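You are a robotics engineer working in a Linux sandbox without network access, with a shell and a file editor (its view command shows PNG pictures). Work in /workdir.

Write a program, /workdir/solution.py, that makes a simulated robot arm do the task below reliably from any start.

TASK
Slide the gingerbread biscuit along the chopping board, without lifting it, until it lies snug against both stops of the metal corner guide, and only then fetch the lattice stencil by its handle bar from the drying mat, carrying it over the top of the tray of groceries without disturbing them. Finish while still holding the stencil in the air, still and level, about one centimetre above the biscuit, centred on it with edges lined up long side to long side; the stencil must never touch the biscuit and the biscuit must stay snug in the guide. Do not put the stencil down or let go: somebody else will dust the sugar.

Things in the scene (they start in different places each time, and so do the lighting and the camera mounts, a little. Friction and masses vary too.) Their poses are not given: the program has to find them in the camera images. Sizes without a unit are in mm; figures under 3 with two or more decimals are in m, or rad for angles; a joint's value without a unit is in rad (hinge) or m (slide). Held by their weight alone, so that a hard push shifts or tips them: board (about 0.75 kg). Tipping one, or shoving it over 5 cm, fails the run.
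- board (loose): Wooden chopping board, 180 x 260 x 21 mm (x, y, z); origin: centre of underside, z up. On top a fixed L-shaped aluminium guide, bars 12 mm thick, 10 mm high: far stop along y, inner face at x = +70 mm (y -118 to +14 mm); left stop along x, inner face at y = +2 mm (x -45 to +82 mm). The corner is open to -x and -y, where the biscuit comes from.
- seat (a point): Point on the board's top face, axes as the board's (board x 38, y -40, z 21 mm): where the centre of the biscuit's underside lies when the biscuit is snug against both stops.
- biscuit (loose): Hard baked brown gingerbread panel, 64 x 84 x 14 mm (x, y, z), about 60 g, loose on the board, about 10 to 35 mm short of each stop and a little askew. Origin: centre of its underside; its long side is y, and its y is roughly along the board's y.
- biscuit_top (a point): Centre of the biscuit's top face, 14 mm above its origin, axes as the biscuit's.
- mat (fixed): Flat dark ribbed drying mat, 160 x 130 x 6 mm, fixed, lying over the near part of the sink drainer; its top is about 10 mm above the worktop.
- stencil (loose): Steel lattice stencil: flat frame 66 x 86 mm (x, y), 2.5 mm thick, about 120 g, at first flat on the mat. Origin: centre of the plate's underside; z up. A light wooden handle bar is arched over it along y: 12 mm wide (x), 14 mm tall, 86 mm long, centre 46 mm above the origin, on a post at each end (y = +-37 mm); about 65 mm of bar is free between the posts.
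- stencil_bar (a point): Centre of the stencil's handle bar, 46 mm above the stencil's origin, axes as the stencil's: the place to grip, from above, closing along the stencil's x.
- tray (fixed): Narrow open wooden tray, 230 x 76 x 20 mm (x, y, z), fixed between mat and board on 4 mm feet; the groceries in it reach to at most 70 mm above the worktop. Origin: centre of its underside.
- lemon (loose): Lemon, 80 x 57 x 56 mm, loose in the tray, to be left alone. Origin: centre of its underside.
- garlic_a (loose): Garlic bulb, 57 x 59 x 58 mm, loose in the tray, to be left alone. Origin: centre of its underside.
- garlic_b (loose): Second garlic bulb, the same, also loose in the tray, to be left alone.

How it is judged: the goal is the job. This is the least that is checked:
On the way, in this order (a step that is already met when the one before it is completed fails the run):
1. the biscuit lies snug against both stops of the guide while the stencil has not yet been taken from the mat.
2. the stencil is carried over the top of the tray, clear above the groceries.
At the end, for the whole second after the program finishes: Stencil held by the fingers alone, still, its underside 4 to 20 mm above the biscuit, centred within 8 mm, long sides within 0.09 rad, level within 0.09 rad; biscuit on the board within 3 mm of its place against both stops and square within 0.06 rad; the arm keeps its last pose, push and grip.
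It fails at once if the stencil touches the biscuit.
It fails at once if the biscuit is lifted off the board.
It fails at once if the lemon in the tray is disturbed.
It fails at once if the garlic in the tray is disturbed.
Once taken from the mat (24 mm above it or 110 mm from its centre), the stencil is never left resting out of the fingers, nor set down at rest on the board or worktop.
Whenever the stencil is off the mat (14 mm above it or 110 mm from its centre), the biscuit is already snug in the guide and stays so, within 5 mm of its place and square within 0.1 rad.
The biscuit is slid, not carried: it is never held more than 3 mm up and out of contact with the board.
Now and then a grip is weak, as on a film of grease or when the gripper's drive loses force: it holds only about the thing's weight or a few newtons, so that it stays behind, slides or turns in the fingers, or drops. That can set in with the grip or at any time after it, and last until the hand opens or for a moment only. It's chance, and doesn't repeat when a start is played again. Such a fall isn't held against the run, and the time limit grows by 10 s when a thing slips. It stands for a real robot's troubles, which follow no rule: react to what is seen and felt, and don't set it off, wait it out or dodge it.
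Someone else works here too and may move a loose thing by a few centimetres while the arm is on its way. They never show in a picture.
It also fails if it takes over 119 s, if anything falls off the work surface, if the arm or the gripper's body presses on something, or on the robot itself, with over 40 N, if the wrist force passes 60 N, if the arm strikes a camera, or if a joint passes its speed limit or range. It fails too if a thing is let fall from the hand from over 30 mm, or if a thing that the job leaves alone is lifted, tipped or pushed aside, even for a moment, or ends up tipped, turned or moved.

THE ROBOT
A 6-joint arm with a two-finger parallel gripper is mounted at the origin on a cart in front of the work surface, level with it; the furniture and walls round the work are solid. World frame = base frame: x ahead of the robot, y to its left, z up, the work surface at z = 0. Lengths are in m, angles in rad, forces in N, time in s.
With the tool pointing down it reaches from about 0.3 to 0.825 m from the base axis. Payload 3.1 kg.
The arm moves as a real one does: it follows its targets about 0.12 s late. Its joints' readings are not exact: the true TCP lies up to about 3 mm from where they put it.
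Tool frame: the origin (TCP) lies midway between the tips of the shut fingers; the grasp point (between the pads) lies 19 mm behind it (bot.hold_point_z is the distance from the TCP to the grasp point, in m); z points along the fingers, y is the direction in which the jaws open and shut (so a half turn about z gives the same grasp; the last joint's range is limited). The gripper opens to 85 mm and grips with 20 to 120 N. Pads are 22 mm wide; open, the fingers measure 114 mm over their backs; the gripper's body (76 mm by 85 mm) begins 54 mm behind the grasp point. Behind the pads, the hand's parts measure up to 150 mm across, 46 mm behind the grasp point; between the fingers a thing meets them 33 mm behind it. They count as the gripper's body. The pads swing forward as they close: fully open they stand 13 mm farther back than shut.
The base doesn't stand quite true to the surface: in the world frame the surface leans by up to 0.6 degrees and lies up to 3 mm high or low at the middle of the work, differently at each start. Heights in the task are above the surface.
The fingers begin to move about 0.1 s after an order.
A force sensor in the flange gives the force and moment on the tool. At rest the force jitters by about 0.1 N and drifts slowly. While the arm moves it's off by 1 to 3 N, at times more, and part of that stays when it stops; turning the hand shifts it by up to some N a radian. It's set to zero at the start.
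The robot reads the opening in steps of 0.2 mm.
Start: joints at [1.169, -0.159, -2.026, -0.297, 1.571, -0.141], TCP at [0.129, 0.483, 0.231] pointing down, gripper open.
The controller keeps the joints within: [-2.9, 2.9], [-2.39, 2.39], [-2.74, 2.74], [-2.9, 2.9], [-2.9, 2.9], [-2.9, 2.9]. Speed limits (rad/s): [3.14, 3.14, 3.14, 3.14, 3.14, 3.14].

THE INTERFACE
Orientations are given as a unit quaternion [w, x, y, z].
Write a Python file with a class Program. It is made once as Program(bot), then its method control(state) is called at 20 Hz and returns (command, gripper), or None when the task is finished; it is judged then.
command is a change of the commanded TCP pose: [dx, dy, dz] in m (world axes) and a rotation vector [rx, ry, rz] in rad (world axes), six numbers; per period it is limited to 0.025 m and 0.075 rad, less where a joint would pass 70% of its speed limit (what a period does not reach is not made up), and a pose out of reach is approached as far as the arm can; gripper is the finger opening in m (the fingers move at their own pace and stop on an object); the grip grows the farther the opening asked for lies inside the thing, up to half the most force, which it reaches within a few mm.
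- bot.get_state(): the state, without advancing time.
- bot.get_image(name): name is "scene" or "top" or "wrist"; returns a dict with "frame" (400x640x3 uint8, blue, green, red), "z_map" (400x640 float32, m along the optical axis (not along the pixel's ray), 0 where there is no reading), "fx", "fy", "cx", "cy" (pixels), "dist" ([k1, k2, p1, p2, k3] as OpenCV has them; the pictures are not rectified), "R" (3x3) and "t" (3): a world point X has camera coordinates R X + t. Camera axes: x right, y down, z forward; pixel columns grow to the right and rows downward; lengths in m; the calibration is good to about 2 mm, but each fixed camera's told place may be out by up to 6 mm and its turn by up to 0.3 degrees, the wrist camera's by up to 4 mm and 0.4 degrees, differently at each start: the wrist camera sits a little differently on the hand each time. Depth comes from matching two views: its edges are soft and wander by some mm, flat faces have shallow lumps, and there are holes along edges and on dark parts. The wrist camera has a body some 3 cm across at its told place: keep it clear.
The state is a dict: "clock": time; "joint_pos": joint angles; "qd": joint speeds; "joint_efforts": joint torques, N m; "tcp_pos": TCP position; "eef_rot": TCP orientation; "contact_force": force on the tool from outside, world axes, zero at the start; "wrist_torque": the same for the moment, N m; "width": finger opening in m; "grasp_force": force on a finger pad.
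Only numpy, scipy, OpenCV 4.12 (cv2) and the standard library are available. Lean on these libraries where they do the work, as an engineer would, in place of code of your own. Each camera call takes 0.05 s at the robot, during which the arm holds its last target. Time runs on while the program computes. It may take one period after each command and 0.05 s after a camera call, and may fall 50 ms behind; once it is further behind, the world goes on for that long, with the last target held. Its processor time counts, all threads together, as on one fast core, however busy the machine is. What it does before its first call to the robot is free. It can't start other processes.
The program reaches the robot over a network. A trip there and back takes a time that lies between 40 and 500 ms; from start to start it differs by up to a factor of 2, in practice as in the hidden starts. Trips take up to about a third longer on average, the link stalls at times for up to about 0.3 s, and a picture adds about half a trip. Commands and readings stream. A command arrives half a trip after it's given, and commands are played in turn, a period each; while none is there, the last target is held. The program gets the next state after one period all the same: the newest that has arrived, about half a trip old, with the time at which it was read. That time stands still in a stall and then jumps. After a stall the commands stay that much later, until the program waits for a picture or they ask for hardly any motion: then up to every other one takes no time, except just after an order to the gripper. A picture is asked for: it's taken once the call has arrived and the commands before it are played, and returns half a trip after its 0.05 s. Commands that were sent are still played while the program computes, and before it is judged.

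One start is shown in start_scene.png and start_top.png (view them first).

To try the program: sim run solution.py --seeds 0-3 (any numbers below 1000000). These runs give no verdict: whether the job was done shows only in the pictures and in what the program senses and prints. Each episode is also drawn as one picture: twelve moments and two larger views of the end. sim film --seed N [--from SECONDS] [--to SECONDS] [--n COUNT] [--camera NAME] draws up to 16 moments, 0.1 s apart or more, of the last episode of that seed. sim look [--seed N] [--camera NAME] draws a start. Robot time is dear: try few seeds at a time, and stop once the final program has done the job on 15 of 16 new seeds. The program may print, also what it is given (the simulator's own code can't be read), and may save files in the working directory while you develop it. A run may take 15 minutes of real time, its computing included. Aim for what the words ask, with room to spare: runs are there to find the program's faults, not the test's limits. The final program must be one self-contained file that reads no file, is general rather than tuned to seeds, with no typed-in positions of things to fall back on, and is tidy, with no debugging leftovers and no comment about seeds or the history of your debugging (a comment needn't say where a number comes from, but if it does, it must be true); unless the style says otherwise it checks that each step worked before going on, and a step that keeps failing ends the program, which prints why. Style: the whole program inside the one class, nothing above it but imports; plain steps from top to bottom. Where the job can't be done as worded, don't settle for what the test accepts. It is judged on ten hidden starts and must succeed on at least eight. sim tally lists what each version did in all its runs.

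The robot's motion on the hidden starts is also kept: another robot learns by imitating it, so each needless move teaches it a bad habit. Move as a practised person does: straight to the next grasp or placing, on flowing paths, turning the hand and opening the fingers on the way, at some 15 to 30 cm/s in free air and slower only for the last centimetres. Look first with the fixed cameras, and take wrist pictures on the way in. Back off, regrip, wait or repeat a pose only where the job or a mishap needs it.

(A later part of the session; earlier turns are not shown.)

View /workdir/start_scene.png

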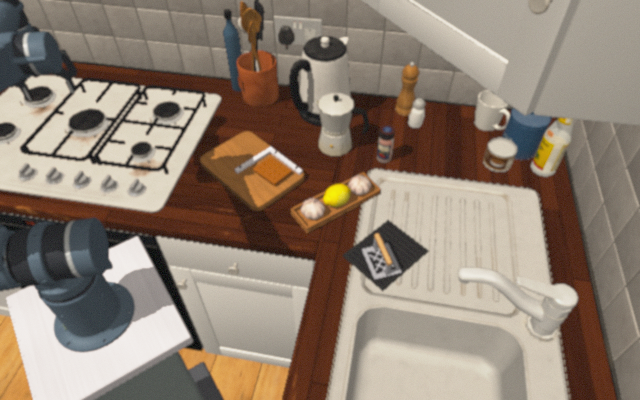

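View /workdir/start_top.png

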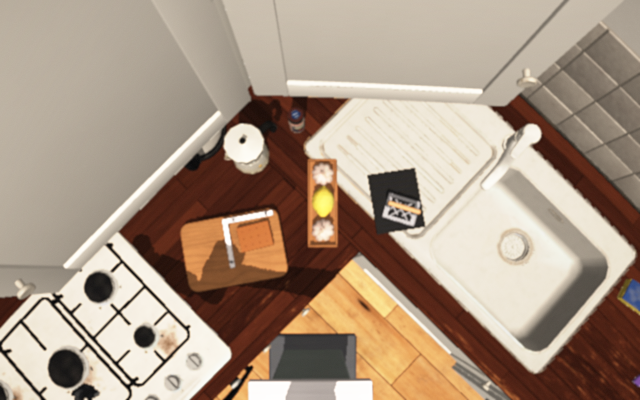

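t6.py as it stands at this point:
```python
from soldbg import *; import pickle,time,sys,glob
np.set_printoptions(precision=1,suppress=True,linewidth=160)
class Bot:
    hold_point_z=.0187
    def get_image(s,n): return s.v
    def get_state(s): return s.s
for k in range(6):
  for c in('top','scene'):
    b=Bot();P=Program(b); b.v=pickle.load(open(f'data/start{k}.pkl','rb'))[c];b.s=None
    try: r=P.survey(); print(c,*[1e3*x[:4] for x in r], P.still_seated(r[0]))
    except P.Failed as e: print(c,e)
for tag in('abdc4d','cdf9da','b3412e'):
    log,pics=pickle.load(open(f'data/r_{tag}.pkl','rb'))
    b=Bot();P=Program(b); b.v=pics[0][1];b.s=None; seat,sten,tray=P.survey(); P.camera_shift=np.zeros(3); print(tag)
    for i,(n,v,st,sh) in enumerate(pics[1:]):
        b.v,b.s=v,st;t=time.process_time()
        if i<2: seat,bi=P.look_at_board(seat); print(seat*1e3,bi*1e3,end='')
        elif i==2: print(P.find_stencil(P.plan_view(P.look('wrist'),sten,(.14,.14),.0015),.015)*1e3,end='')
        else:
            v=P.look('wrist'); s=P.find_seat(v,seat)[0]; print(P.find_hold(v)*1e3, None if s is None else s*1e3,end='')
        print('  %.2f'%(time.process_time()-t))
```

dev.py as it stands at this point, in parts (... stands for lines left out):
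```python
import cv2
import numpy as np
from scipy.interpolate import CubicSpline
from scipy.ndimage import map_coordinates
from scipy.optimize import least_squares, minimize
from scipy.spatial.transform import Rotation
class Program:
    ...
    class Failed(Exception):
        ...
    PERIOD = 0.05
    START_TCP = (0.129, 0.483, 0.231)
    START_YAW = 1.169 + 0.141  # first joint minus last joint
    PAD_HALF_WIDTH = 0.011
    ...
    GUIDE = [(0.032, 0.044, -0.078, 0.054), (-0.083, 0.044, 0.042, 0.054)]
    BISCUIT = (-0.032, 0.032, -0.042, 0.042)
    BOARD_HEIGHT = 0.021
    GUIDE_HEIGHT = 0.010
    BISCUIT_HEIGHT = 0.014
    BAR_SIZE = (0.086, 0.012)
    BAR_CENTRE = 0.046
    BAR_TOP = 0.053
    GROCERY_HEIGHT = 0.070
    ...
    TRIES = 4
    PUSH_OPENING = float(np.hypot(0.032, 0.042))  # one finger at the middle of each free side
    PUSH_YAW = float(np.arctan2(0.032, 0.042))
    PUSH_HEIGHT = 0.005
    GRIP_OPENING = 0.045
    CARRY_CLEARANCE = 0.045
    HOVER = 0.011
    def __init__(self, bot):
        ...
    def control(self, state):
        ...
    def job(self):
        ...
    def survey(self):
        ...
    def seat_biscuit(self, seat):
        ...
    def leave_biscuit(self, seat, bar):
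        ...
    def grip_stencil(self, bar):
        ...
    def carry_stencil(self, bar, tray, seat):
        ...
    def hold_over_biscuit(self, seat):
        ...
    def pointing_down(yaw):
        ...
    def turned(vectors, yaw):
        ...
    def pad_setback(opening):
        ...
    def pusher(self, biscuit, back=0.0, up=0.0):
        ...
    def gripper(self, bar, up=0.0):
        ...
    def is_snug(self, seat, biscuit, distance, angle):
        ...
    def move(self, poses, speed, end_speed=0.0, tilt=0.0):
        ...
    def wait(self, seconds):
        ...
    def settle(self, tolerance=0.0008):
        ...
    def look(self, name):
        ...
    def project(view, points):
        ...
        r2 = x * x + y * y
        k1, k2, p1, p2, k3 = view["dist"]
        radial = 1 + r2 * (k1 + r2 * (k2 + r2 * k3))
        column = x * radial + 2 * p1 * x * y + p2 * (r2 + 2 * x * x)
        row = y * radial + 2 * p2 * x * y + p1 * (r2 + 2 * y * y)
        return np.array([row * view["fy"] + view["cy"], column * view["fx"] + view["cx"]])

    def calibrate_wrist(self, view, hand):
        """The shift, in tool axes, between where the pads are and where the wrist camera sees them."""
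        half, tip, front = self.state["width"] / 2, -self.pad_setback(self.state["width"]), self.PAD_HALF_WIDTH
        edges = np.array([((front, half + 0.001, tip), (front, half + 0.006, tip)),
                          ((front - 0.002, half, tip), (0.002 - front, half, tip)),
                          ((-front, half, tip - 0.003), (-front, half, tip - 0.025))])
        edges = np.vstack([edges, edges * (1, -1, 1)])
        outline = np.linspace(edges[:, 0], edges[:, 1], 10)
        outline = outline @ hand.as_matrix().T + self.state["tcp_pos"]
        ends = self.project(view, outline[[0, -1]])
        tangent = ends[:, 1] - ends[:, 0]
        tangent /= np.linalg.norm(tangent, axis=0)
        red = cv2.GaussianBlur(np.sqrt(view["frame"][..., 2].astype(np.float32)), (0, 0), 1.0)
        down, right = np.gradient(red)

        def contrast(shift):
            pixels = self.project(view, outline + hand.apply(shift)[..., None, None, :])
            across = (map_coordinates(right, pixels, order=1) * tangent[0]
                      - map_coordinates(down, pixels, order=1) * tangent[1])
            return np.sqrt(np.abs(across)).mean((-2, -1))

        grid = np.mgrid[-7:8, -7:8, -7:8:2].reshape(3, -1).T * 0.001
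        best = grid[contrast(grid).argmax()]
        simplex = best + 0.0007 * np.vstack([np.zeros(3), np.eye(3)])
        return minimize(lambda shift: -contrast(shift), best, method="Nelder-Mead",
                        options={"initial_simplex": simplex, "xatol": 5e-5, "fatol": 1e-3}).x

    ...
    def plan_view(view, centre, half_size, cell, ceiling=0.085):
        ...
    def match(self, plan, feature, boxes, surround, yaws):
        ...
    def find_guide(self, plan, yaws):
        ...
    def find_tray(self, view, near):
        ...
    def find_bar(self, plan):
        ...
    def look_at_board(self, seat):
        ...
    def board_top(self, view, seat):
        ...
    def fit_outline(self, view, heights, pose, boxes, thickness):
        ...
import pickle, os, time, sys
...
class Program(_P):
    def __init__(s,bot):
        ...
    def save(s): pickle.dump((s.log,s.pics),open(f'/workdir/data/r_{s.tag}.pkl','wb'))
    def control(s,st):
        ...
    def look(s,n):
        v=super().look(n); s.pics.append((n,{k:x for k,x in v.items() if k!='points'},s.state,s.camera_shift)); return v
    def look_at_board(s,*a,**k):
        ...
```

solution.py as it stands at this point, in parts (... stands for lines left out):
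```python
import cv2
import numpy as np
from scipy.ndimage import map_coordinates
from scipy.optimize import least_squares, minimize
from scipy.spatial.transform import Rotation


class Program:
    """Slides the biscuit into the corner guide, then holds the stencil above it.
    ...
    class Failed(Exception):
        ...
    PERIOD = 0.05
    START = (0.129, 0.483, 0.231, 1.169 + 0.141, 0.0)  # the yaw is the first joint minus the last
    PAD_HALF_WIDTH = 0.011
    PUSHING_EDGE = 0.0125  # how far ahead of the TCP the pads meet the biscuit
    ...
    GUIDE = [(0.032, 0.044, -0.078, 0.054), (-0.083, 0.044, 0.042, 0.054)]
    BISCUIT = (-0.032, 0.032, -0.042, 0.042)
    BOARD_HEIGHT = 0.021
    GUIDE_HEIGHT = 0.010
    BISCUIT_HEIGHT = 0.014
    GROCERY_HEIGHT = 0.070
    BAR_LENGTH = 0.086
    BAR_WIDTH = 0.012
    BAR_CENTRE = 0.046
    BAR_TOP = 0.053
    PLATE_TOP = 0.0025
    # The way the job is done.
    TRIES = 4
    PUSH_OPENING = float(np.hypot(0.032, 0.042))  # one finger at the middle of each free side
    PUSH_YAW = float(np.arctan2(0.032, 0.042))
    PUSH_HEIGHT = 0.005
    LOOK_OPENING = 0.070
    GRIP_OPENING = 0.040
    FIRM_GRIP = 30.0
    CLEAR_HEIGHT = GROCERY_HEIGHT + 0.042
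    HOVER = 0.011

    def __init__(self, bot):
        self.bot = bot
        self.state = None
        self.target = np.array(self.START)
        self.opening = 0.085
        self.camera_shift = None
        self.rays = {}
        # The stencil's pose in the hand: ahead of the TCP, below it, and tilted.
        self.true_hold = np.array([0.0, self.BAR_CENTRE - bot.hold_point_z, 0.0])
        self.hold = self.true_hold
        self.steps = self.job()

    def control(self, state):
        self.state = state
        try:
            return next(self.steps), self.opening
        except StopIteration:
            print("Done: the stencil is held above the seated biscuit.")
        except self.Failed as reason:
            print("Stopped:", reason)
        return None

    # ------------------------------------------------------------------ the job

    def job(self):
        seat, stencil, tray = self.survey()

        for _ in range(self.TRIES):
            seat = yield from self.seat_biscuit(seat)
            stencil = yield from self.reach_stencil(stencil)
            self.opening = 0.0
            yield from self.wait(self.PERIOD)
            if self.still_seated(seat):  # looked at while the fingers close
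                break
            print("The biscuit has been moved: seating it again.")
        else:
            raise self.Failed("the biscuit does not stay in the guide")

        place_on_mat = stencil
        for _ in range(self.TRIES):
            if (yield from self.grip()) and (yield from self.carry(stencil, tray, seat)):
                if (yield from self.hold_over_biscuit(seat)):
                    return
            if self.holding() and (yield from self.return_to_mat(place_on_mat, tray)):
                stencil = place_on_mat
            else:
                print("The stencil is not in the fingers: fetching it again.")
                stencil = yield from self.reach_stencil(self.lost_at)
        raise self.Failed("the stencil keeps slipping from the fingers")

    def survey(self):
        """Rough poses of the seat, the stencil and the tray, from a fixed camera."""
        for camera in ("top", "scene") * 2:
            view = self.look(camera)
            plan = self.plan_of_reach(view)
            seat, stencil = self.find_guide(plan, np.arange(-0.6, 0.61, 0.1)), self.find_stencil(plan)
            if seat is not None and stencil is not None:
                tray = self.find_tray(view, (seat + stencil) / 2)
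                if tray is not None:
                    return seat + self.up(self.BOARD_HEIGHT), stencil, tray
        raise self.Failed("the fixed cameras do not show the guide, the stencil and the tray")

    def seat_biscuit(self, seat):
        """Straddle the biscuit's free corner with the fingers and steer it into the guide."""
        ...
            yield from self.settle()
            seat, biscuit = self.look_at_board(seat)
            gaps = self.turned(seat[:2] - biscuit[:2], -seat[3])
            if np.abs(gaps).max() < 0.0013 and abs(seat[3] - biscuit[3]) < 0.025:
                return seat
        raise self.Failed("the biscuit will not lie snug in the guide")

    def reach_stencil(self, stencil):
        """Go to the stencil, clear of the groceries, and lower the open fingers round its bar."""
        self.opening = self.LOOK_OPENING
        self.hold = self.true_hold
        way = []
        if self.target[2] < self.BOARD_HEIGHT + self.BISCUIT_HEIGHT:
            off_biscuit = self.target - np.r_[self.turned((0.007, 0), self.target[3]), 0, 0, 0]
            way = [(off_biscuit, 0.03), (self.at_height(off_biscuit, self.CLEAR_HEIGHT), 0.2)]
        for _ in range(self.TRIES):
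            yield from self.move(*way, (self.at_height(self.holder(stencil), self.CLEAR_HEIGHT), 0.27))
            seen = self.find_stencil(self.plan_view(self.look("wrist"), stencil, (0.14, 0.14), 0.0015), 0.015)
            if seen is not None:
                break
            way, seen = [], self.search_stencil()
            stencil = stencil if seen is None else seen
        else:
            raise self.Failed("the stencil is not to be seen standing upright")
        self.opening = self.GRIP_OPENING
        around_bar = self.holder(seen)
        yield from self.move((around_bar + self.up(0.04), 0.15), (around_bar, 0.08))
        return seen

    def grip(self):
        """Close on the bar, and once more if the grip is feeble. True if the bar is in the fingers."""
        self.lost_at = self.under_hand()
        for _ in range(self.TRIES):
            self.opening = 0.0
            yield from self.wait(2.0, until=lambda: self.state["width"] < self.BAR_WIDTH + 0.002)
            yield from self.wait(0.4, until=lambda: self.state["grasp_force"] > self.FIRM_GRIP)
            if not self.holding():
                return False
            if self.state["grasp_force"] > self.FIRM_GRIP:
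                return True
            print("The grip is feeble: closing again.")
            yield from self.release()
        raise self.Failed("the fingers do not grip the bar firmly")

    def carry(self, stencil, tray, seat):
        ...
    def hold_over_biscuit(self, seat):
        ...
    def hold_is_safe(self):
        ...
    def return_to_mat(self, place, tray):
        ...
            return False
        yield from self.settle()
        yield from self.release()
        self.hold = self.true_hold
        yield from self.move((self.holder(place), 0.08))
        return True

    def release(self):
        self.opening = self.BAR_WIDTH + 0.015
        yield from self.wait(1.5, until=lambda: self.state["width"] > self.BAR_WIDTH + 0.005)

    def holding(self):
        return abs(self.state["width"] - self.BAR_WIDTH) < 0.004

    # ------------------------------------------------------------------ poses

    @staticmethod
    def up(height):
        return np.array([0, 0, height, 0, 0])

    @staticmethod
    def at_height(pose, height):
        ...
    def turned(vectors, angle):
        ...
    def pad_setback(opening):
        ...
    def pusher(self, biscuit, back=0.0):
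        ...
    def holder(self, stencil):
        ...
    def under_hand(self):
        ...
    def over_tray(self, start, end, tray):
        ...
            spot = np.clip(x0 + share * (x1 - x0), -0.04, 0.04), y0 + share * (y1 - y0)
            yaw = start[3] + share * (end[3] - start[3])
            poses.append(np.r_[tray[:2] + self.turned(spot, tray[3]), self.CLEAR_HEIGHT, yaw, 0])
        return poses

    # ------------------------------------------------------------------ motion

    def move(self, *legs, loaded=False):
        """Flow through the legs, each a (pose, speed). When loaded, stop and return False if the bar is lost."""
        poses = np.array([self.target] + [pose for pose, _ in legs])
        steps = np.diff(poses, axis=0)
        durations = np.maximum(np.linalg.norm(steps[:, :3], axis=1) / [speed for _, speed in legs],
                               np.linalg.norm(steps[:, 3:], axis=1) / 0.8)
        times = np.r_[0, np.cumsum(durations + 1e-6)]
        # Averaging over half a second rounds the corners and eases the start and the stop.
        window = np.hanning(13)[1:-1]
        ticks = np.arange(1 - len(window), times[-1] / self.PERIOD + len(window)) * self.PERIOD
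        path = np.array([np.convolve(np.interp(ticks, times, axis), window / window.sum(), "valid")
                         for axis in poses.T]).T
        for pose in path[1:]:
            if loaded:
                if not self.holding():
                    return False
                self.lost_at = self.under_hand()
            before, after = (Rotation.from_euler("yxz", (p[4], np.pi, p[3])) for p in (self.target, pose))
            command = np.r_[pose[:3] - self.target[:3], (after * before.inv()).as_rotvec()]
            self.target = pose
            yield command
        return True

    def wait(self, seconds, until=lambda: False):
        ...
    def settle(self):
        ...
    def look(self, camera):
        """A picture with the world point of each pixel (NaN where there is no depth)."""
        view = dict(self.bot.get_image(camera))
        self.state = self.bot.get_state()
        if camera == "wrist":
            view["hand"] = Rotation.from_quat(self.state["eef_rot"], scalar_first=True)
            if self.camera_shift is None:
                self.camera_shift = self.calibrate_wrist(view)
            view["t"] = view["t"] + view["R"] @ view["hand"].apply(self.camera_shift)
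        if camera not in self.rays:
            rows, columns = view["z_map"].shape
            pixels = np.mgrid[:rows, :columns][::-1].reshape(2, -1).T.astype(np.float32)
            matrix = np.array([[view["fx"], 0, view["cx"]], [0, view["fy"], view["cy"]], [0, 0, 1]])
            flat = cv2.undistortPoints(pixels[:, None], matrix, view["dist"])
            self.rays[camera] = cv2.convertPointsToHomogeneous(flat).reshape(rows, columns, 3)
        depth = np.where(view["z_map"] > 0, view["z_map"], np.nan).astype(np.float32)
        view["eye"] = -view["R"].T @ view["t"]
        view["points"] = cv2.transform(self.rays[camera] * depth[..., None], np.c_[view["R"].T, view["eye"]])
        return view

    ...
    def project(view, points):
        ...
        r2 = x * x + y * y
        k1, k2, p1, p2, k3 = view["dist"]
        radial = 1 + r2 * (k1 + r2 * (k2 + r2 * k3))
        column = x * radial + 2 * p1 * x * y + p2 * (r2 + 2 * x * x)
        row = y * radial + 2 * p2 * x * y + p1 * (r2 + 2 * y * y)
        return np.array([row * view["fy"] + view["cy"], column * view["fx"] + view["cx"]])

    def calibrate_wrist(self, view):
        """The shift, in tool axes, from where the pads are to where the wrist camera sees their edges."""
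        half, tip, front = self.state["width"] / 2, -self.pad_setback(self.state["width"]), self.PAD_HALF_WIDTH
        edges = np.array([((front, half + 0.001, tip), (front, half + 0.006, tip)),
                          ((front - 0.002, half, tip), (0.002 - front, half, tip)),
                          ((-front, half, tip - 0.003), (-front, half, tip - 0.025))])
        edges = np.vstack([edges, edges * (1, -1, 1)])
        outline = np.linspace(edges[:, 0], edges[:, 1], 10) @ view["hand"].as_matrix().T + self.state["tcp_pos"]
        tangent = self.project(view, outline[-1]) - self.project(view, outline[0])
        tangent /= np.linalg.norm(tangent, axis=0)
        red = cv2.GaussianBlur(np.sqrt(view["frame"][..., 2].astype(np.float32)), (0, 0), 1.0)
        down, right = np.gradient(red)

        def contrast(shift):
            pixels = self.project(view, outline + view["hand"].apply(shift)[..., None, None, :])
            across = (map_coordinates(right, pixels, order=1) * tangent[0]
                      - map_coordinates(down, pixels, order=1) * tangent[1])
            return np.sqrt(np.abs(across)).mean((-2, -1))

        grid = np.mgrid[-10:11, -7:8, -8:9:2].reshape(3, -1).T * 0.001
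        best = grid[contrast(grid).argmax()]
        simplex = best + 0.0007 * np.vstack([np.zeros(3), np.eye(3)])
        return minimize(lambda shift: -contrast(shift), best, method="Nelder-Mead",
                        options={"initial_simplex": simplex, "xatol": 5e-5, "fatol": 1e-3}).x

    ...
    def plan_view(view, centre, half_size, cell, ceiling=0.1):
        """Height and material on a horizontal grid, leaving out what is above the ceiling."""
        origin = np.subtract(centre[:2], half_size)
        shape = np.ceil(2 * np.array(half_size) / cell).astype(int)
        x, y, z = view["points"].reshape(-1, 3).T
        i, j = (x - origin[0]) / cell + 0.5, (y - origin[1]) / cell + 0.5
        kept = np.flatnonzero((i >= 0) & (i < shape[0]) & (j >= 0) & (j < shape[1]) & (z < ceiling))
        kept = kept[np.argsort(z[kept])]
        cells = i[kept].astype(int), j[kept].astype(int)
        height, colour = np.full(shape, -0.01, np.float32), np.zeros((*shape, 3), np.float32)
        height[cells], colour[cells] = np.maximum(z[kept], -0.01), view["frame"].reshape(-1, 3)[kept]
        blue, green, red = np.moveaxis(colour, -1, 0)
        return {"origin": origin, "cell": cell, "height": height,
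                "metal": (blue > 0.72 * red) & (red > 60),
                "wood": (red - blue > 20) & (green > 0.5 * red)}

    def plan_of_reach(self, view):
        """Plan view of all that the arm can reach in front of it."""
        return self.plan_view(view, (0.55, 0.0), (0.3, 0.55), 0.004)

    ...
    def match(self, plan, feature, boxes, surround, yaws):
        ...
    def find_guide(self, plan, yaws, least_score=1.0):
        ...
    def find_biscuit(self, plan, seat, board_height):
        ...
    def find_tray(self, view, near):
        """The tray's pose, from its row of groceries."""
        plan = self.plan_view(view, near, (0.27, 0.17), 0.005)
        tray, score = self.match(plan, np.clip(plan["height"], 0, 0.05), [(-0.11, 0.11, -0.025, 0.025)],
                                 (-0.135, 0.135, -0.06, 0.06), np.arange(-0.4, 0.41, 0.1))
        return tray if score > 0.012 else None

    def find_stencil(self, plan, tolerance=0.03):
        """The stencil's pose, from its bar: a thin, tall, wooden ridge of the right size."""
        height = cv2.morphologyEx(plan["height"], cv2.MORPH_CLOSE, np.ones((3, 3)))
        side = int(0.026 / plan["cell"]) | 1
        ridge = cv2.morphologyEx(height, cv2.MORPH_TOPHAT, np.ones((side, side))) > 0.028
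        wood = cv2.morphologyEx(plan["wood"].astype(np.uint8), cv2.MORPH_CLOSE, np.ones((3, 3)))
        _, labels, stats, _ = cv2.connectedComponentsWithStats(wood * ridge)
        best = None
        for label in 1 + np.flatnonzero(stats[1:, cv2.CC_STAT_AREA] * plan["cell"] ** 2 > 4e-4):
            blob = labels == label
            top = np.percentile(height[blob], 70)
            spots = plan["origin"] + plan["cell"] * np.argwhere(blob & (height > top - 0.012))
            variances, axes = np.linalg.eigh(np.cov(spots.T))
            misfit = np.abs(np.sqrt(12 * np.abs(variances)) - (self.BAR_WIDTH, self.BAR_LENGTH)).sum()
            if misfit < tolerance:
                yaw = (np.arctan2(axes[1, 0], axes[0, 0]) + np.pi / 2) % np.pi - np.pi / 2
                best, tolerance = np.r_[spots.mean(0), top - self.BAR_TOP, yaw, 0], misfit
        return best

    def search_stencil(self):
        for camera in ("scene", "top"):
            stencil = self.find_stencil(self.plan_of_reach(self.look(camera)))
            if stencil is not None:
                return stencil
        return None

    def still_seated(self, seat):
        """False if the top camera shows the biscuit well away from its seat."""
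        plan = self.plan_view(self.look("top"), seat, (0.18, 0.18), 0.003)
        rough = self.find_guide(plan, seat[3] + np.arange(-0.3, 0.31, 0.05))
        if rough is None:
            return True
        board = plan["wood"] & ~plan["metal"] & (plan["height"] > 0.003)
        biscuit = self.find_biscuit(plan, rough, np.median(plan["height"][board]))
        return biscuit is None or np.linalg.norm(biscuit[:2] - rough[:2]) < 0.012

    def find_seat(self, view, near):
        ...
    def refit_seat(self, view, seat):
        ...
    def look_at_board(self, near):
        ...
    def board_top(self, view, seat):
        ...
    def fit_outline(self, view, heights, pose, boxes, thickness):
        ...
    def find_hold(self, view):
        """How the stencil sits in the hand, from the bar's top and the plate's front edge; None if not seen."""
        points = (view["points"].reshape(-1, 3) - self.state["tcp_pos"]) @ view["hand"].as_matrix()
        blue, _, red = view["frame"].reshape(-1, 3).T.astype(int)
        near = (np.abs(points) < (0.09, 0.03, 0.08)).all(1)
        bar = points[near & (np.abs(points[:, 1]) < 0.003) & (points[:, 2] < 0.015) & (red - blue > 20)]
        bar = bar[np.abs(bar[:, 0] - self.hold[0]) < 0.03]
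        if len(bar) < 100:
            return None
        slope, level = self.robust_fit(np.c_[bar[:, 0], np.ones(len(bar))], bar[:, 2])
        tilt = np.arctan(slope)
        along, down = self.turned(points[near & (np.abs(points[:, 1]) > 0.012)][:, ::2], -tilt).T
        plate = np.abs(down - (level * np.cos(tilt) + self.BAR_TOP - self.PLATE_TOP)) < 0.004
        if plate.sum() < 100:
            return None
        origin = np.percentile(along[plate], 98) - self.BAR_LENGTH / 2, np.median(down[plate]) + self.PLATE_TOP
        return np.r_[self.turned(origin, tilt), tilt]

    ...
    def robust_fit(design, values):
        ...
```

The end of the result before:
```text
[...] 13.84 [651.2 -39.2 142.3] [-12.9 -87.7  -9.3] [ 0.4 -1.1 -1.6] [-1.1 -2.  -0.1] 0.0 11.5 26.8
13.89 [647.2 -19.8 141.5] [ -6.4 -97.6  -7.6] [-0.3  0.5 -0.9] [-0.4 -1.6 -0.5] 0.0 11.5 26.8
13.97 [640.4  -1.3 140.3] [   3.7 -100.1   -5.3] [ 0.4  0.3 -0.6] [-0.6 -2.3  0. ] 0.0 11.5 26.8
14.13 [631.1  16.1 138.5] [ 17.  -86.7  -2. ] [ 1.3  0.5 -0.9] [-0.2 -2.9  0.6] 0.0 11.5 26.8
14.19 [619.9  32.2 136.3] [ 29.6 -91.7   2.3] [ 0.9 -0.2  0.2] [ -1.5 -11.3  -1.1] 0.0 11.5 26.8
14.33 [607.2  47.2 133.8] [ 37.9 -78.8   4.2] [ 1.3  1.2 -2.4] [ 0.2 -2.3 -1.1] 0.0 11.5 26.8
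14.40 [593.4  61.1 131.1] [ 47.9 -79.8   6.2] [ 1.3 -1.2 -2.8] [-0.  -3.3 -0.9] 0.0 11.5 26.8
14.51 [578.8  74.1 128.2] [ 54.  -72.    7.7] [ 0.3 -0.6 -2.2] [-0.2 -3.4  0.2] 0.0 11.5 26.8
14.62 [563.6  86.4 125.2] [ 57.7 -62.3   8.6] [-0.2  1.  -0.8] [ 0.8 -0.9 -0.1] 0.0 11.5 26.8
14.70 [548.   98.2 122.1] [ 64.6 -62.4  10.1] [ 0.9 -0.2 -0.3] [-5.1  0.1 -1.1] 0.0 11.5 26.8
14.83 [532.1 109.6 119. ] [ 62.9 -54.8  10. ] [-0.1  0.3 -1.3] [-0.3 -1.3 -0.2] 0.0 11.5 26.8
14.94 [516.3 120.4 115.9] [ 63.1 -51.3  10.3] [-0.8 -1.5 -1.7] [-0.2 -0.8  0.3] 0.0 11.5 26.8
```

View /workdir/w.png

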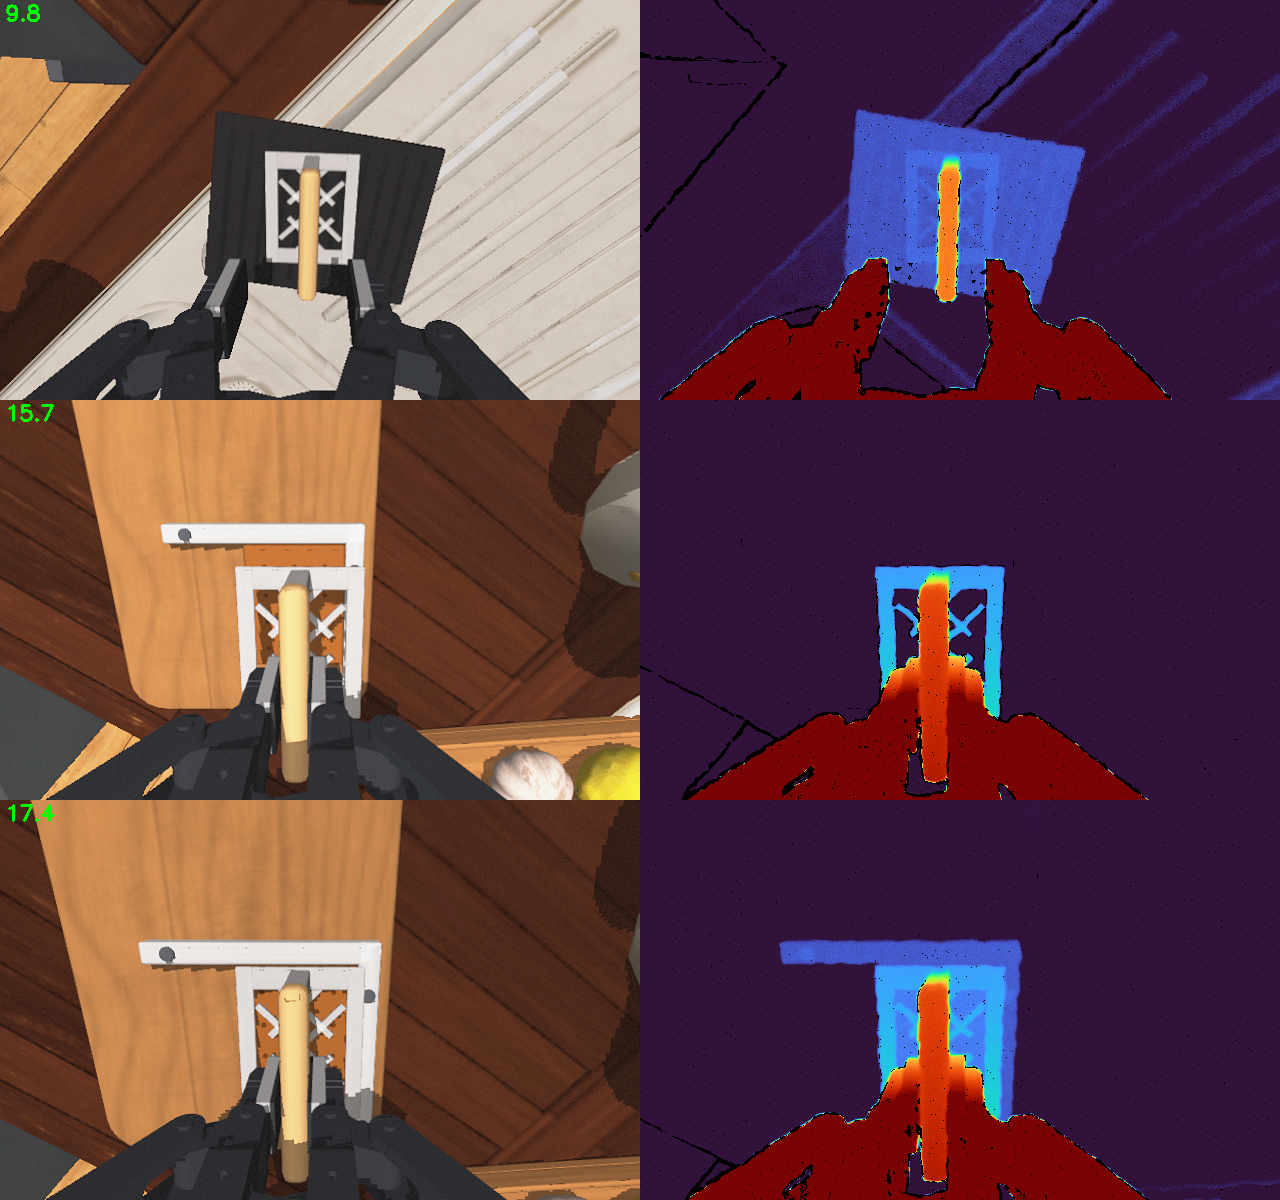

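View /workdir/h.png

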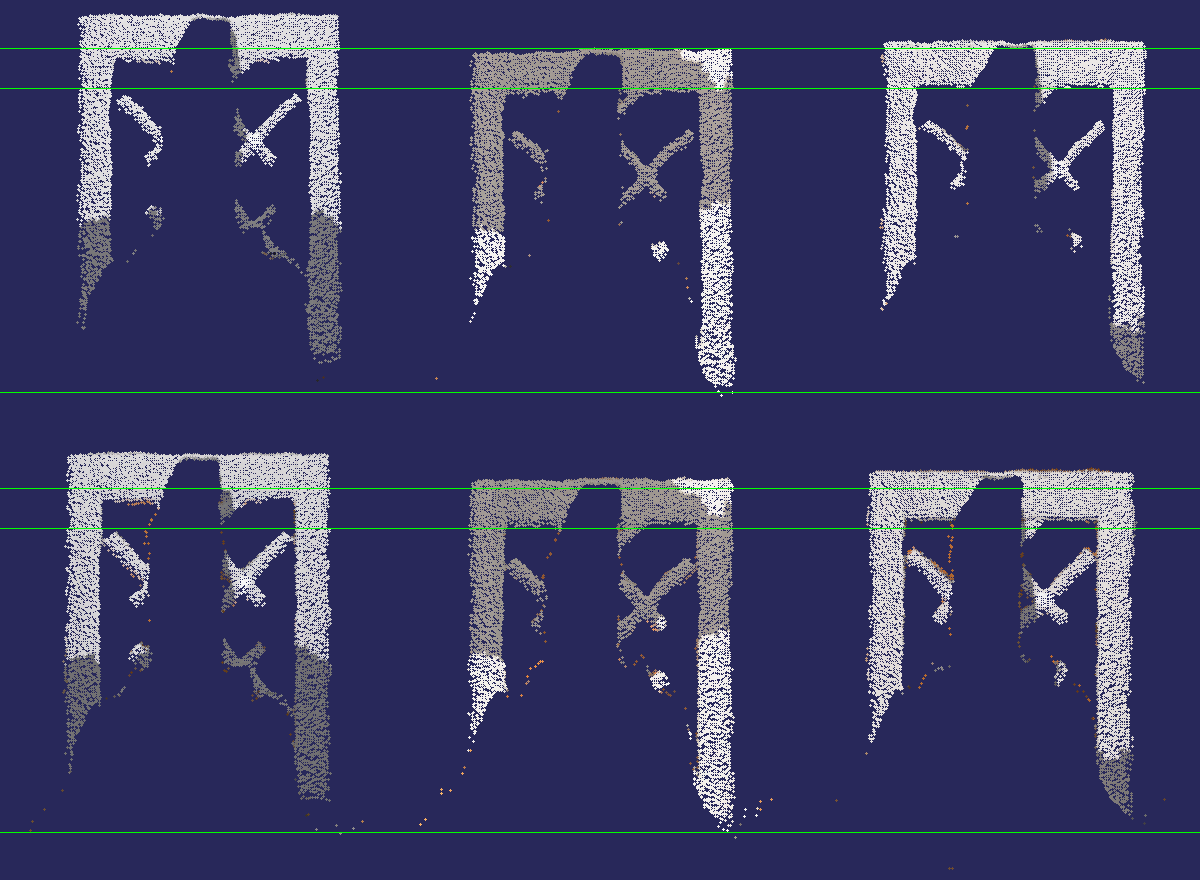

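```bash
cd /workdir; sed 's/^            if misfit < tolerance:/            if misfit<.04: print("   misfit",round(misfit*1e3,1),spots.mean(0)*1e3,top,plan["wood"][blob].mean(), plan["metal"][cv2.dilate(blob.astype(np.uint8),np.ones((15,15)))>0].mean())\n&/' solution.py > soldbg.py; OMP_NUM_THREADS=1 python3 t6.py | head -40
```

```text
   misfit 1.8 [ 599.  -227.1] 0.05889496 0.9838709677419355 0.5488
top [ 494.  134.   21. -200.] [ 599.  -227.1    5.9   25.1] [651.5 -41.6   0.   -0. ] False
   misfit 12.0 [ 597.1 -230. ] 0.055063594 0.8679245283018868 0.4776579352850539
scene [ 486.  142.   21. -100.] [ 597.1 -230.     2.1   59.6] [646.5 -39.    0.   -0. ] False
   misfit 3.0 [ 615.2 -258.5] 0.061881546 1.0 0.5825688073394495
top [486. 134.  21. 100.] [ 615.2 -258.5    8.9  457.3] [615.6 -47.3   0.   -0. ] False
   misfit 9.0 [ 614.3 -244.7] 0.051981125 0.8783783783783784 0.4101876675603217
scene [490. 142.  21.  -0.] [ 614.3 -244.7   -1.   425.6] [617.2 -41.4   0.   -0. ] False
   misfit 4.7 [ 601.2 -242.5] 0.053165097 1.0 0.6023294509151415
   misfit 13.2 [ 742.9 -507.4] 0.08847862 0.8444444444444444 0.6572327044025157
   misfit 32.9 [754.6 250.7] 0.06853648 0.7647058823529411 0.07254901960784314
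top [510. 190.  21. 200.] [ 601.2 -242.5    0.2  -40. ] [600.6 -36.3   0.   -0. ] False
   misfit 27.3 [498.3 519.3] 0.03992007 0.5714285714285714 0.582392776523702
   misfit 12.4 [ 607.5 -245.5] 0.058142688 0.8082191780821918 0.48861911987860396
   misfit 28.3 [738.8 262.1] 0.096687585 0.7358490566037735 0.12615384615384614
   misfit 36.9 [ 800.2 -504. ] 0.051562566 0.5161290322580645 0.29572649572649573
scene [514. 182.  21. 200.] [ 607.5 -245.5    5.1  -49.5] [605.7 -46.7   0.   -0. ] False
   misfit 10.6 [ 630.9 -238.7] 0.057892516 0.9838709677419355 0.5664739884393064
top [ 506.  134.   21. -200.] [ 630.9 -238.7    4.9 -503.2] [638.5 -42.4   0.   -0. ] False
   misfit 2.4 [ 623.3 -240.5] 0.06557555 0.9452054794520548 0.7839262187088274
scene [ 502.  130.   21. -200.] [ 623.3 -240.5   12.6 -537.8] [632.6 -50.2   0.   -0. ] True
   misfit 2.4 [ 586.2 -206.4] 0.045246713 1.0 0.6758409785932722
   misfit 29.8 [732.  126.2] 0.08971703 0.625 0.12708600770218229
   misfit 29.9 [755.5 248.1] 0.077187315 0.7962962962962963 0.09554140127388536
top [ 518.  162.   21. -100.] [ 586.2 -206.4   -7.8  269.5] [ 612.1  -42.2    0.  -100. ] False
scene the fixed cameras do not show the guide, the stencil and the tray
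   misfit 11.1 [ 617.8 -225.2] 0.056177687 0.9841269841269841 0.6762820512820513
top [ 514.  146.   21. -200.] [ 617.8 -225.2    3.2 -112.5] [640.9 -34.6   0.   -0. ] False
   misfit 3.4 [ 618.6 -227.1] 0.06450677 0.9482758620689655 0.7216981132075472
scene [ 514.  146.   21. -200.] [ 618.6 -227.1   11.5  -87.3] [641.3 -40.6   0.   -0. ] True
   misfit 10.6 [ 630.9 -238.7] 0.057892516 0.9838709677419355 0.5664739884393064
abdc4d
[ 507.   131.6   23.7 -192.8    0. ] [ 487.9  119.9   23.7 -136.3    0. ]  0.08
[ 509.4  133.    23.5 -183.7    0. ] [ 509.   133.1   23.5 -181.6    0. ]  0.06
   misfit 4.6 [ 625.6 -241.2] 0.06465343 0.9614678899082569 0.3346153846153846
[ 625.6 -241.2   11.7 -522.7    0. ]  0.01
[ 8.  27.6 -4.9] [ 508.1  134.    23.6 -180.4    0. ]  0.05
[ 8.3 28.9 -3. ] [ 507.9  134.1   23.4 -184.4    0. ]  0.05
   misfit 4.7 [ 601.2 -242.5] 0.053165097 1.0 0.6023294509151415
   misfit 13.2 [ 742.9 -507.4] 0.08847862 0.8444444444444444 0.6572327044025157
```

```bash
cd /workdir; python3 - <<'E'
s=open('solution.py').read()
def rep(a,b):
    global s
    assert s.count(a)==1,a
    s=s.replace(a,b)
def between(a,b,new):
    global s
    i=s.index(a); j=s.index(b,i); s=s[:i]+new+s[j:]
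rep("FIRM_GRIP = 30.0","FIRM_GRIP = 45.0")
rep("        self.camera_shift = None\n","        self.camera_shift = None\n        self.camera_to_tool = None\n")
rep("        self.hold = self.true_hold\n        self.steps","        self.hold = self.true_hold\n        self.lost_at = None\n        self.steps")
between("    def job(self):","    def survey",'''    def job(self):
        seat, stencil, tray = self.survey()

        # Seat the biscuit and close on the stencil's bar; look back at the biscuit while the fingers close.
        for _ in range(self.TRIES):
            seat = yield from self.seat_biscuit(seat)
            stencil = yield from self.reach_stencil(stencil, from_biscuit=True)
            self.opening = 0.0
            yield from self.wait(self.PERIOD)
            if self.still_seated(seat):
                break
            print("The biscuit has been moved: seating it again.")
            yield from self.grip()
            yield from self.release()
        else:
            raise self.Failed("the biscuit does not stay in the guide")

        # Bring the stencil over the biscuit, taking it anew if it slips.
        place_on_mat = stencil
        for _ in range(self.TRIES):
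            if (yield from self.grip()) and (yield from self.carry(stencil, tray, seat)):
                seat, done = yield from self.hold_over_biscuit(seat)
                if done:
                    return
            if self.holding():
                print("The grip is weak: taking a new one.")
                if self.target[2] > self.holder(stencil)[2] + self.JUST_LIFTED + 0.005:
                    stencil = place_on_mat
                if (yield from self.regrip(stencil, tray)):
                    continue
            print("The stencil is not in the fingers: fetching it again.")
            stencil = yield from self.reach_stencil(self.lost_at)
        raise self.Failed("the stencil keeps slipping from the fingers")

''')
rep("""                if self.target[2] > self.holder(stencil)[2] + self.JUST_LIFTED + 0.005:
""","""                if np.linalg.norm((self.target - self.holder(stencil))[:3]) > 0.03:
""")
rep("self.find_stencil(plan)\n            if seat is","self.find_stencil(plan, on_mat=True)\n            if seat is")
rep("            seat, stencil = self.find_guide(plan, np.arange(-0.6, 0.61, 0.1)), self.find","            seat = self.find_guide(plan, np.arange(-0.6, 0.61, 0.1))\n            stencil = self.find")
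between("    def reach_stencil","    def release",'''    def reach_stencil(self, stencil, from_biscuit=False):
        """Go to the stencil, clear of the groceries, and lower the open fingers round its bar."""
        self.opening = self.LOOK_OPENING
        self.hold = self.true_hold
        way, start = [], self.target
        if from_biscuit:  # back off first, so that the rising fingers do not lift its edge
            start = start - np.r_[self.turned((0.007, 0), start[3]), 0, 0, 0]
            way.append((start, 0.025))
        if start[2] < self.CLEAR_HEIGHT:
            way.append((self.at_height(start, self.CLEAR_HEIGHT), 0.2))
        for _ in range(self.TRIES):
            yield from self.move(*way, (self.at_height(self.holder(stencil), self.CLEAR_HEIGHT), 0.27))
            seen = self.find_stencil(self.plan_view(self.look("wrist"), stencil, (0.14, 0.14), 0.0015), 0.015)
            if seen is not None:
                break
            way, stencil = [], self.search_stencil(stencil)
        else:
            raise self.Failed("the stencil is not to be seen standing upright")
        self.opening = self.GRIP_OPENING
        around_bar = self.holder(seen)
        yield from self.move((around_bar + self.up(0.04), 0.15), (around_bar, 0.08))
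        return seen

    def grip(self):
        """Close the fingers. True if they hold the bar firmly."""
        self.opening = 0.0
        self.lost_at = self.under_hand()
        yield from self.wait(1.5, until=lambda: self.state["width"] < self.BAR_WIDTH + 0.002)
        yield from self.wait(0.4, until=self.firm)
        return self.holding() and self.firm()

    def carry(self, stencil, tray, seat):
        """Lift the stencil and take it over the tray to just short of the biscuit.

        False if it is lost, or if the grip weakens while it has hardly left its place.
        """
        short = seat + np.r_[self.turned((0, -0.04), seat[3]), 0, 0, 0]
        short = self.at_height(short, self.CLEAR_HEIGHT - 0.012)
        way = [(self.holder(stencil + self.up(0.01)), 0.05),
               (self.holder(self.at_height(stencil, self.CLEAR_HEIGHT)), 0.18)]
        way += [(self.holder(pose), 0.22) for pose in self.over_tray(stencil, short, tray) + [short]]
        under_way = self.target[2] + 0.014
        return (yield from self.move(*way, go_on=lambda: self.holding() and (self.firm() or self.target[2] > under_way)))

    def hold_over_biscuit(self, seat):
        """Lower the stencil to its place above the biscuit, allowing for how it sits in the hand.

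        Returns the seat as last seen, and False if the stencil does not stay put in the fingers.
        """
        was_steady = True
        for _ in range(2 * self.TRIES):
            view = self.look("wrist")
            hold = self.find_hold(view) if self.holding() else None
            if hold is None:
                return seat, False
            steady = (np.abs(hold - self.hold) < (0.004, 0.003, 0.05)).all()
            well_inside_pads = (np.abs(hold - self.true_hold) < (0.025, 0.014, 0.4)).all()
            self.hold = hold
            if not (well_inside_pads and (steady or was_steady)):
                return seat, False
            seat = self.refit_seat(view, seat)
            goal = self.holder(seat + self.up(self.BISCUIT_HEIGHT + self.HOVER))
            if steady and (np.abs(goal - self.target) < (0.003, 0.003, 0.003, 0.03, 0.05)).all():
                return seat, True
            if not steady:
                print("The stencil has shifted in the fingers: checking that it has stopped.")
                goal = goal + self.up(0.025)
            was_steady = steady
            way = [(goal + self.up(0.02), 0.15)] if self.target[2] > goal[2] + 0.025 else []
            if not (yield from self.move(*way, (goal, 0.05), go_on=self.holding)):
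                return seat, False
            yield from self.settle()
        raise self.Failed("the stencil does not come to rest above the biscuit")

    def regrip(self, place, tray):
        """Stand the stencil at this place and put the fingers round its bar anew. False if it is lost."""
        way = []
        if np.linalg.norm((self.target - self.holder(place))[:3]) > 0.03:
            here = self.at_height(self.under_hand(), self.CLEAR_HEIGHT)
            way = [here, *self.over_tray(here, place, tray), self.at_height(place, self.CLEAR_HEIGHT),
                   place + self.up(0.03)]
        legs = [(self.holder(pose), 0.18) for pose in way] + [(self.holder(place), 0.05)]
        if not (yield from self.move(*legs, go_on=self.holding)):
            return False
        yield from self.release()
        if self.hold is not self.true_hold:
            self.hold = self.true_hold
            yield from self.move((self.holder(place), 0.08))
        return True

''')
rep('''    def holding(self):
        return abs(self.state["width"] - self.BAR_WIDTH) < 0.004
''','''    def holding(self):
        return abs(self.state["width"] - self.BAR_WIDTH) < 0.004

    def firm(self):
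        return self.state["grasp_force"] > self.FIRM_GRIP
''')
rep('''loaded=False):
        """Flow through the legs, each a (pose, speed). When loaded, stop and return False if the bar is lost."""''','''go_on=lambda: True):
        """Flow through the legs, each a (pose, speed). Stops and returns False as soon as `go_on` fails."""''')
rep('''            if loaded:
                if not self.holding():
                    return False
                self.lost_at = self.under_hand()
''','''            if not go_on():
                return False
''')
rep('''        self.state = state
        try:''','''        self.state = state
        if self.holding():
            self.last_held_at = self.under_hand()
        try:''')
rep("        self.lost_at = self.under_hand()\n","        self.last_held_at = self.under_hand()\n")
s=s.replace("self.lost_at","self.last_held_at")
between('        if camera == "wrist":','        if camera not in','''        if camera == "wrist":
            hand = Rotation.from_quat(self.state["eef_rot"], scalar_first=True).as_matrix()
            if self.camera_shift is None:
                self.camera_shift = self.calibrate_wrist(view, hand)
            view["t"] = view["t"] + view["R"] @ hand @ self.camera_shift
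            if self.camera_to_tool is None:
                self.camera_to_tool = hand.T @ np.c_[view["R"].T, -view["R"].T @ view["t"] - self.state["tcp_pos"]]
''')
rep('''        view["points"] = cv2.transform(self.rays[camera] * depth[..., None], np.c_''','''        view["camera_points"] = self.rays[camera] * depth[..., None]
        view["points"] = cv2.transform(view["camera_points"], np.c_''')
rep("def calibrate_wrist(self, view):","def calibrate_wrist(self, view, hand):")
rep('@ view["hand"].as_matrix().T +','@ hand.T +')
rep('view["hand"].apply(shift)[','(shift @ hand.T)[')
rep('''(view["points"].reshape(-1, 3) - self.state["tcp_pos"]) @ view["hand"].as_matrix()''','''cv2.transform(view["camera_points"], self.camera_to_tool).reshape(-1, 3)''')
rep('''                "wood": (red''','''                "black": (red > 0) & (red < 90) & (np.abs(red - blue) < 15),
                "wood": (red''')
rep("(0.3, 0.55), 0.004)","(0.3, 0.55), 0.004, ceiling=0.25)")
rep("def find_stencil(self, plan, tolerance=0.03):","def find_stencil(self, plan, tolerance=0.03, on_mat=False):")
rep('''            top = np.percentile(height[blob], 70)
''','''            top = np.percentile(height[blob], 70)
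            if top > 0.1 or on_mat and plan["black"][binary_dilation(blob, iterations=2 * side)].mean() < 0.15:
                continue
''')
rep("import map_coordinates","import binary_dilation, map_coordinates")
between("    def search_stencil","    def still_seated",'''    def search_stencil(self, last_known):
        """Where a fixed camera shows the stencil, or else where it was last known to be."""
        for camera in ("top", "scene"):
            stencil = self.find_stencil(self.plan_of_reach(self.look(camera)), 0.02)
            if stencil is not None:
                return stencil
        return last_known

''')
open('solution.py','w').write(s)
w=open('wrap.txt').read()
w=w.replace("if k!='points'}","if 'points' not in k}")
w+='''    def survey(s):
        r=super().survey(); print('survey',*[x[:4]*1e3 for x in r]); return r
    def find_stencil(s,p,*a,**k):
        r=super().find_stencil(p,*a,**k)
        if p['cell']<.002: print('%.1f'%s.state['clock'],'stencil',None if r is None else r[:4]*1e3,'mount+shift',(s.camera_to_tool[:,3]+s.camera_shift)*1e3)
        return r
    def find_hold(s,v):
        r=super().find_hold(v); print('%.1f'%s.state['clock'],'hold',None if r is None else r*1e3,'grip %.0f'%s.state['grasp_force']); return r
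    def find_seat(s,v,n):
        r=super().find_seat(v,n)
        if s.holding():
            if r[0] is None: print('   seat not seen')
            else:
                g=s.holder(r[0]+s.up(.014)); print('   seat',r[0][:4]*1e3,'stencil-biscuit',(s.state['tcp_pos']-g[:3])*1e3,(s.target-g)[3:]*1e3)
        return r
'''
open('wrap.txt','w').write(w)
E
sed -i 's/from soldbg/from solution/' t6.py; OMP_NUM_THREADS=1 python3 t6.py | head -12; cat solution.py wrap.txt > dev.py; sim run dev.py --seeds 2-5
```

```text
top [ 494.  134.   21. -200.] [ 599.  -227.1    5.9   25.1] [651.5 -41.6   0.   -0. ] False
scene [ 486.  142.   21. -100.] [ 597.1 -230.     2.1   59.6] [646.5 -39.    0.   -0. ] False
top [486. 134.  21. 100.] [ 615.2 -258.5    8.9  457.3] [615.6 -47.3   0.   -0. ] False
scene [490. 142.  21.  -0.] [ 614.3 -244.7   -1.   425.6] [617.2 -41.4   0.   -0. ] False
top [510. 190.  21. 200.] [ 601.2 -242.5    0.2  -40. ] [600.6 -36.3   0.   -0. ] False
scene [514. 182.  21. 200.] [ 607.5 -245.5    5.1  -49.5] [605.7 -46.7   0.   -0. ] False
top [ 506.  134.   21. -200.] [ 630.9 -238.7    4.9 -503.2] [638.5 -42.4   0.   -0. ] False
scene [ 502.  130.   21. -200.] [ 623.3 -240.5   12.6 -537.8] [632.6 -50.2   0.   -0. ] True
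top [ 518.  162.   21. -100.] [ 586.2 -206.4   -7.8  269.5] [ 612.1  -42.2    0.  -100. ] False
scene the fixed cameras do not show the guide, the stencil and the tray
top [ 514.  146.   21. -200.] [ 617.8 -225.2    3.2 -112.5] [640.9 -34.6   0.   -0. ] False
scene [ 514.  146.   21. -200.] [ 618.6 -227.1   11.5  -87.3] [641.3 -40.6   0.   -0. ] True
seed 2: stopped at 0.38 s: the program stopped with an error, or used up its computing time (0.38 s)
  peaks (forces smoothed over 0.04 s; joint_speed as a share of its limit): {'wrist_N': 0.07, 'joint_speed': 0.0}
  printed:
    Traceback (most recent call last):
      File "/workdir/dev.py", line 601, in control
        s.log.append((st,s.position.copy(),s.rotation.as_quat(),s.opening))
                         ^^^^^^^^^^
    AttributeError: 'Program' object has no attribute 'position'
    tag a01eee
    survey [ 494.  134.   21. -200.] [ 599.  -227.1    5.9   25.1] [651.5 -41.6   0.   -0. ]
seed 3: stopped at 0.49 s: the program stopped with an error, or used up its computing time (0.49 s)
  peaks (forces smoothed over 0.04 s; joint_speed as a share of its limit): {'wrist_N': 1.16, 'joint_speed': 0.01}
  printed:
    Traceback (most recent call last):
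      File "/workdir/dev.py", line 601, in control
        s.log.append((st,s.position.copy(),s.rotation.as_quat(),s.opening))
                         ^^^^^^^^^^
    AttributeError: 'Program' object has no attribute 'position'
    tag fcc0b9
    survey [486. 134.  21. 100.] [ 615.2 -258.5    8.9  457.3] [615.6 -47.3   0.   -0. ]
seed 4: stopped at 0.62 s: the program stopped with an error, or used up its computing time (0.62 s)
  peaks (forces smoothed over 0.04 s; joint_speed as a share of its limit): {'wrist_N': 1.16, 'joint_speed': 0.01}
  printed:
    Traceback (most recent call last):
      File "/workdir/dev.py", line 601, in control
        s.log.append((st,s.position.copy(),s.rotation.as_quat(),s.opening))
                         ^^^^^^^^^^
    AttributeError: 'Program' object has no attribute 'position'
    tag bb3a11
    survey [ 514.  146.   21. -200.] [ 617.8 -225.2    3.2 -112.5] [640.9 -34.6   0.   -0. ]
seed 5: stopped at 0.66 s: the program stopped with an error, or used up its computing time (0.66 s)
  peaks (forces smoothed over 0.04 s; joint_speed as a share of its limit): {'wrist_N': 0.07, 'joint_speed': 0.0}
  printed:
    Traceback (most recent call last):
      File "/workdir/dev.py", line 601, in control
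        s.log.append((st,s.position.copy(),s.rotation.as_quat(),s.opening))
                         ^^^^^^^^^^
    AttributeError: 'Program' object has no attribute 'position'
    tag f07464
    survey [ 518.  162.   21. -100.] [ 586.2 -206.4   -7.8  269.5] [ 612.1  -42.2    0.  -100. ]
4 run
```

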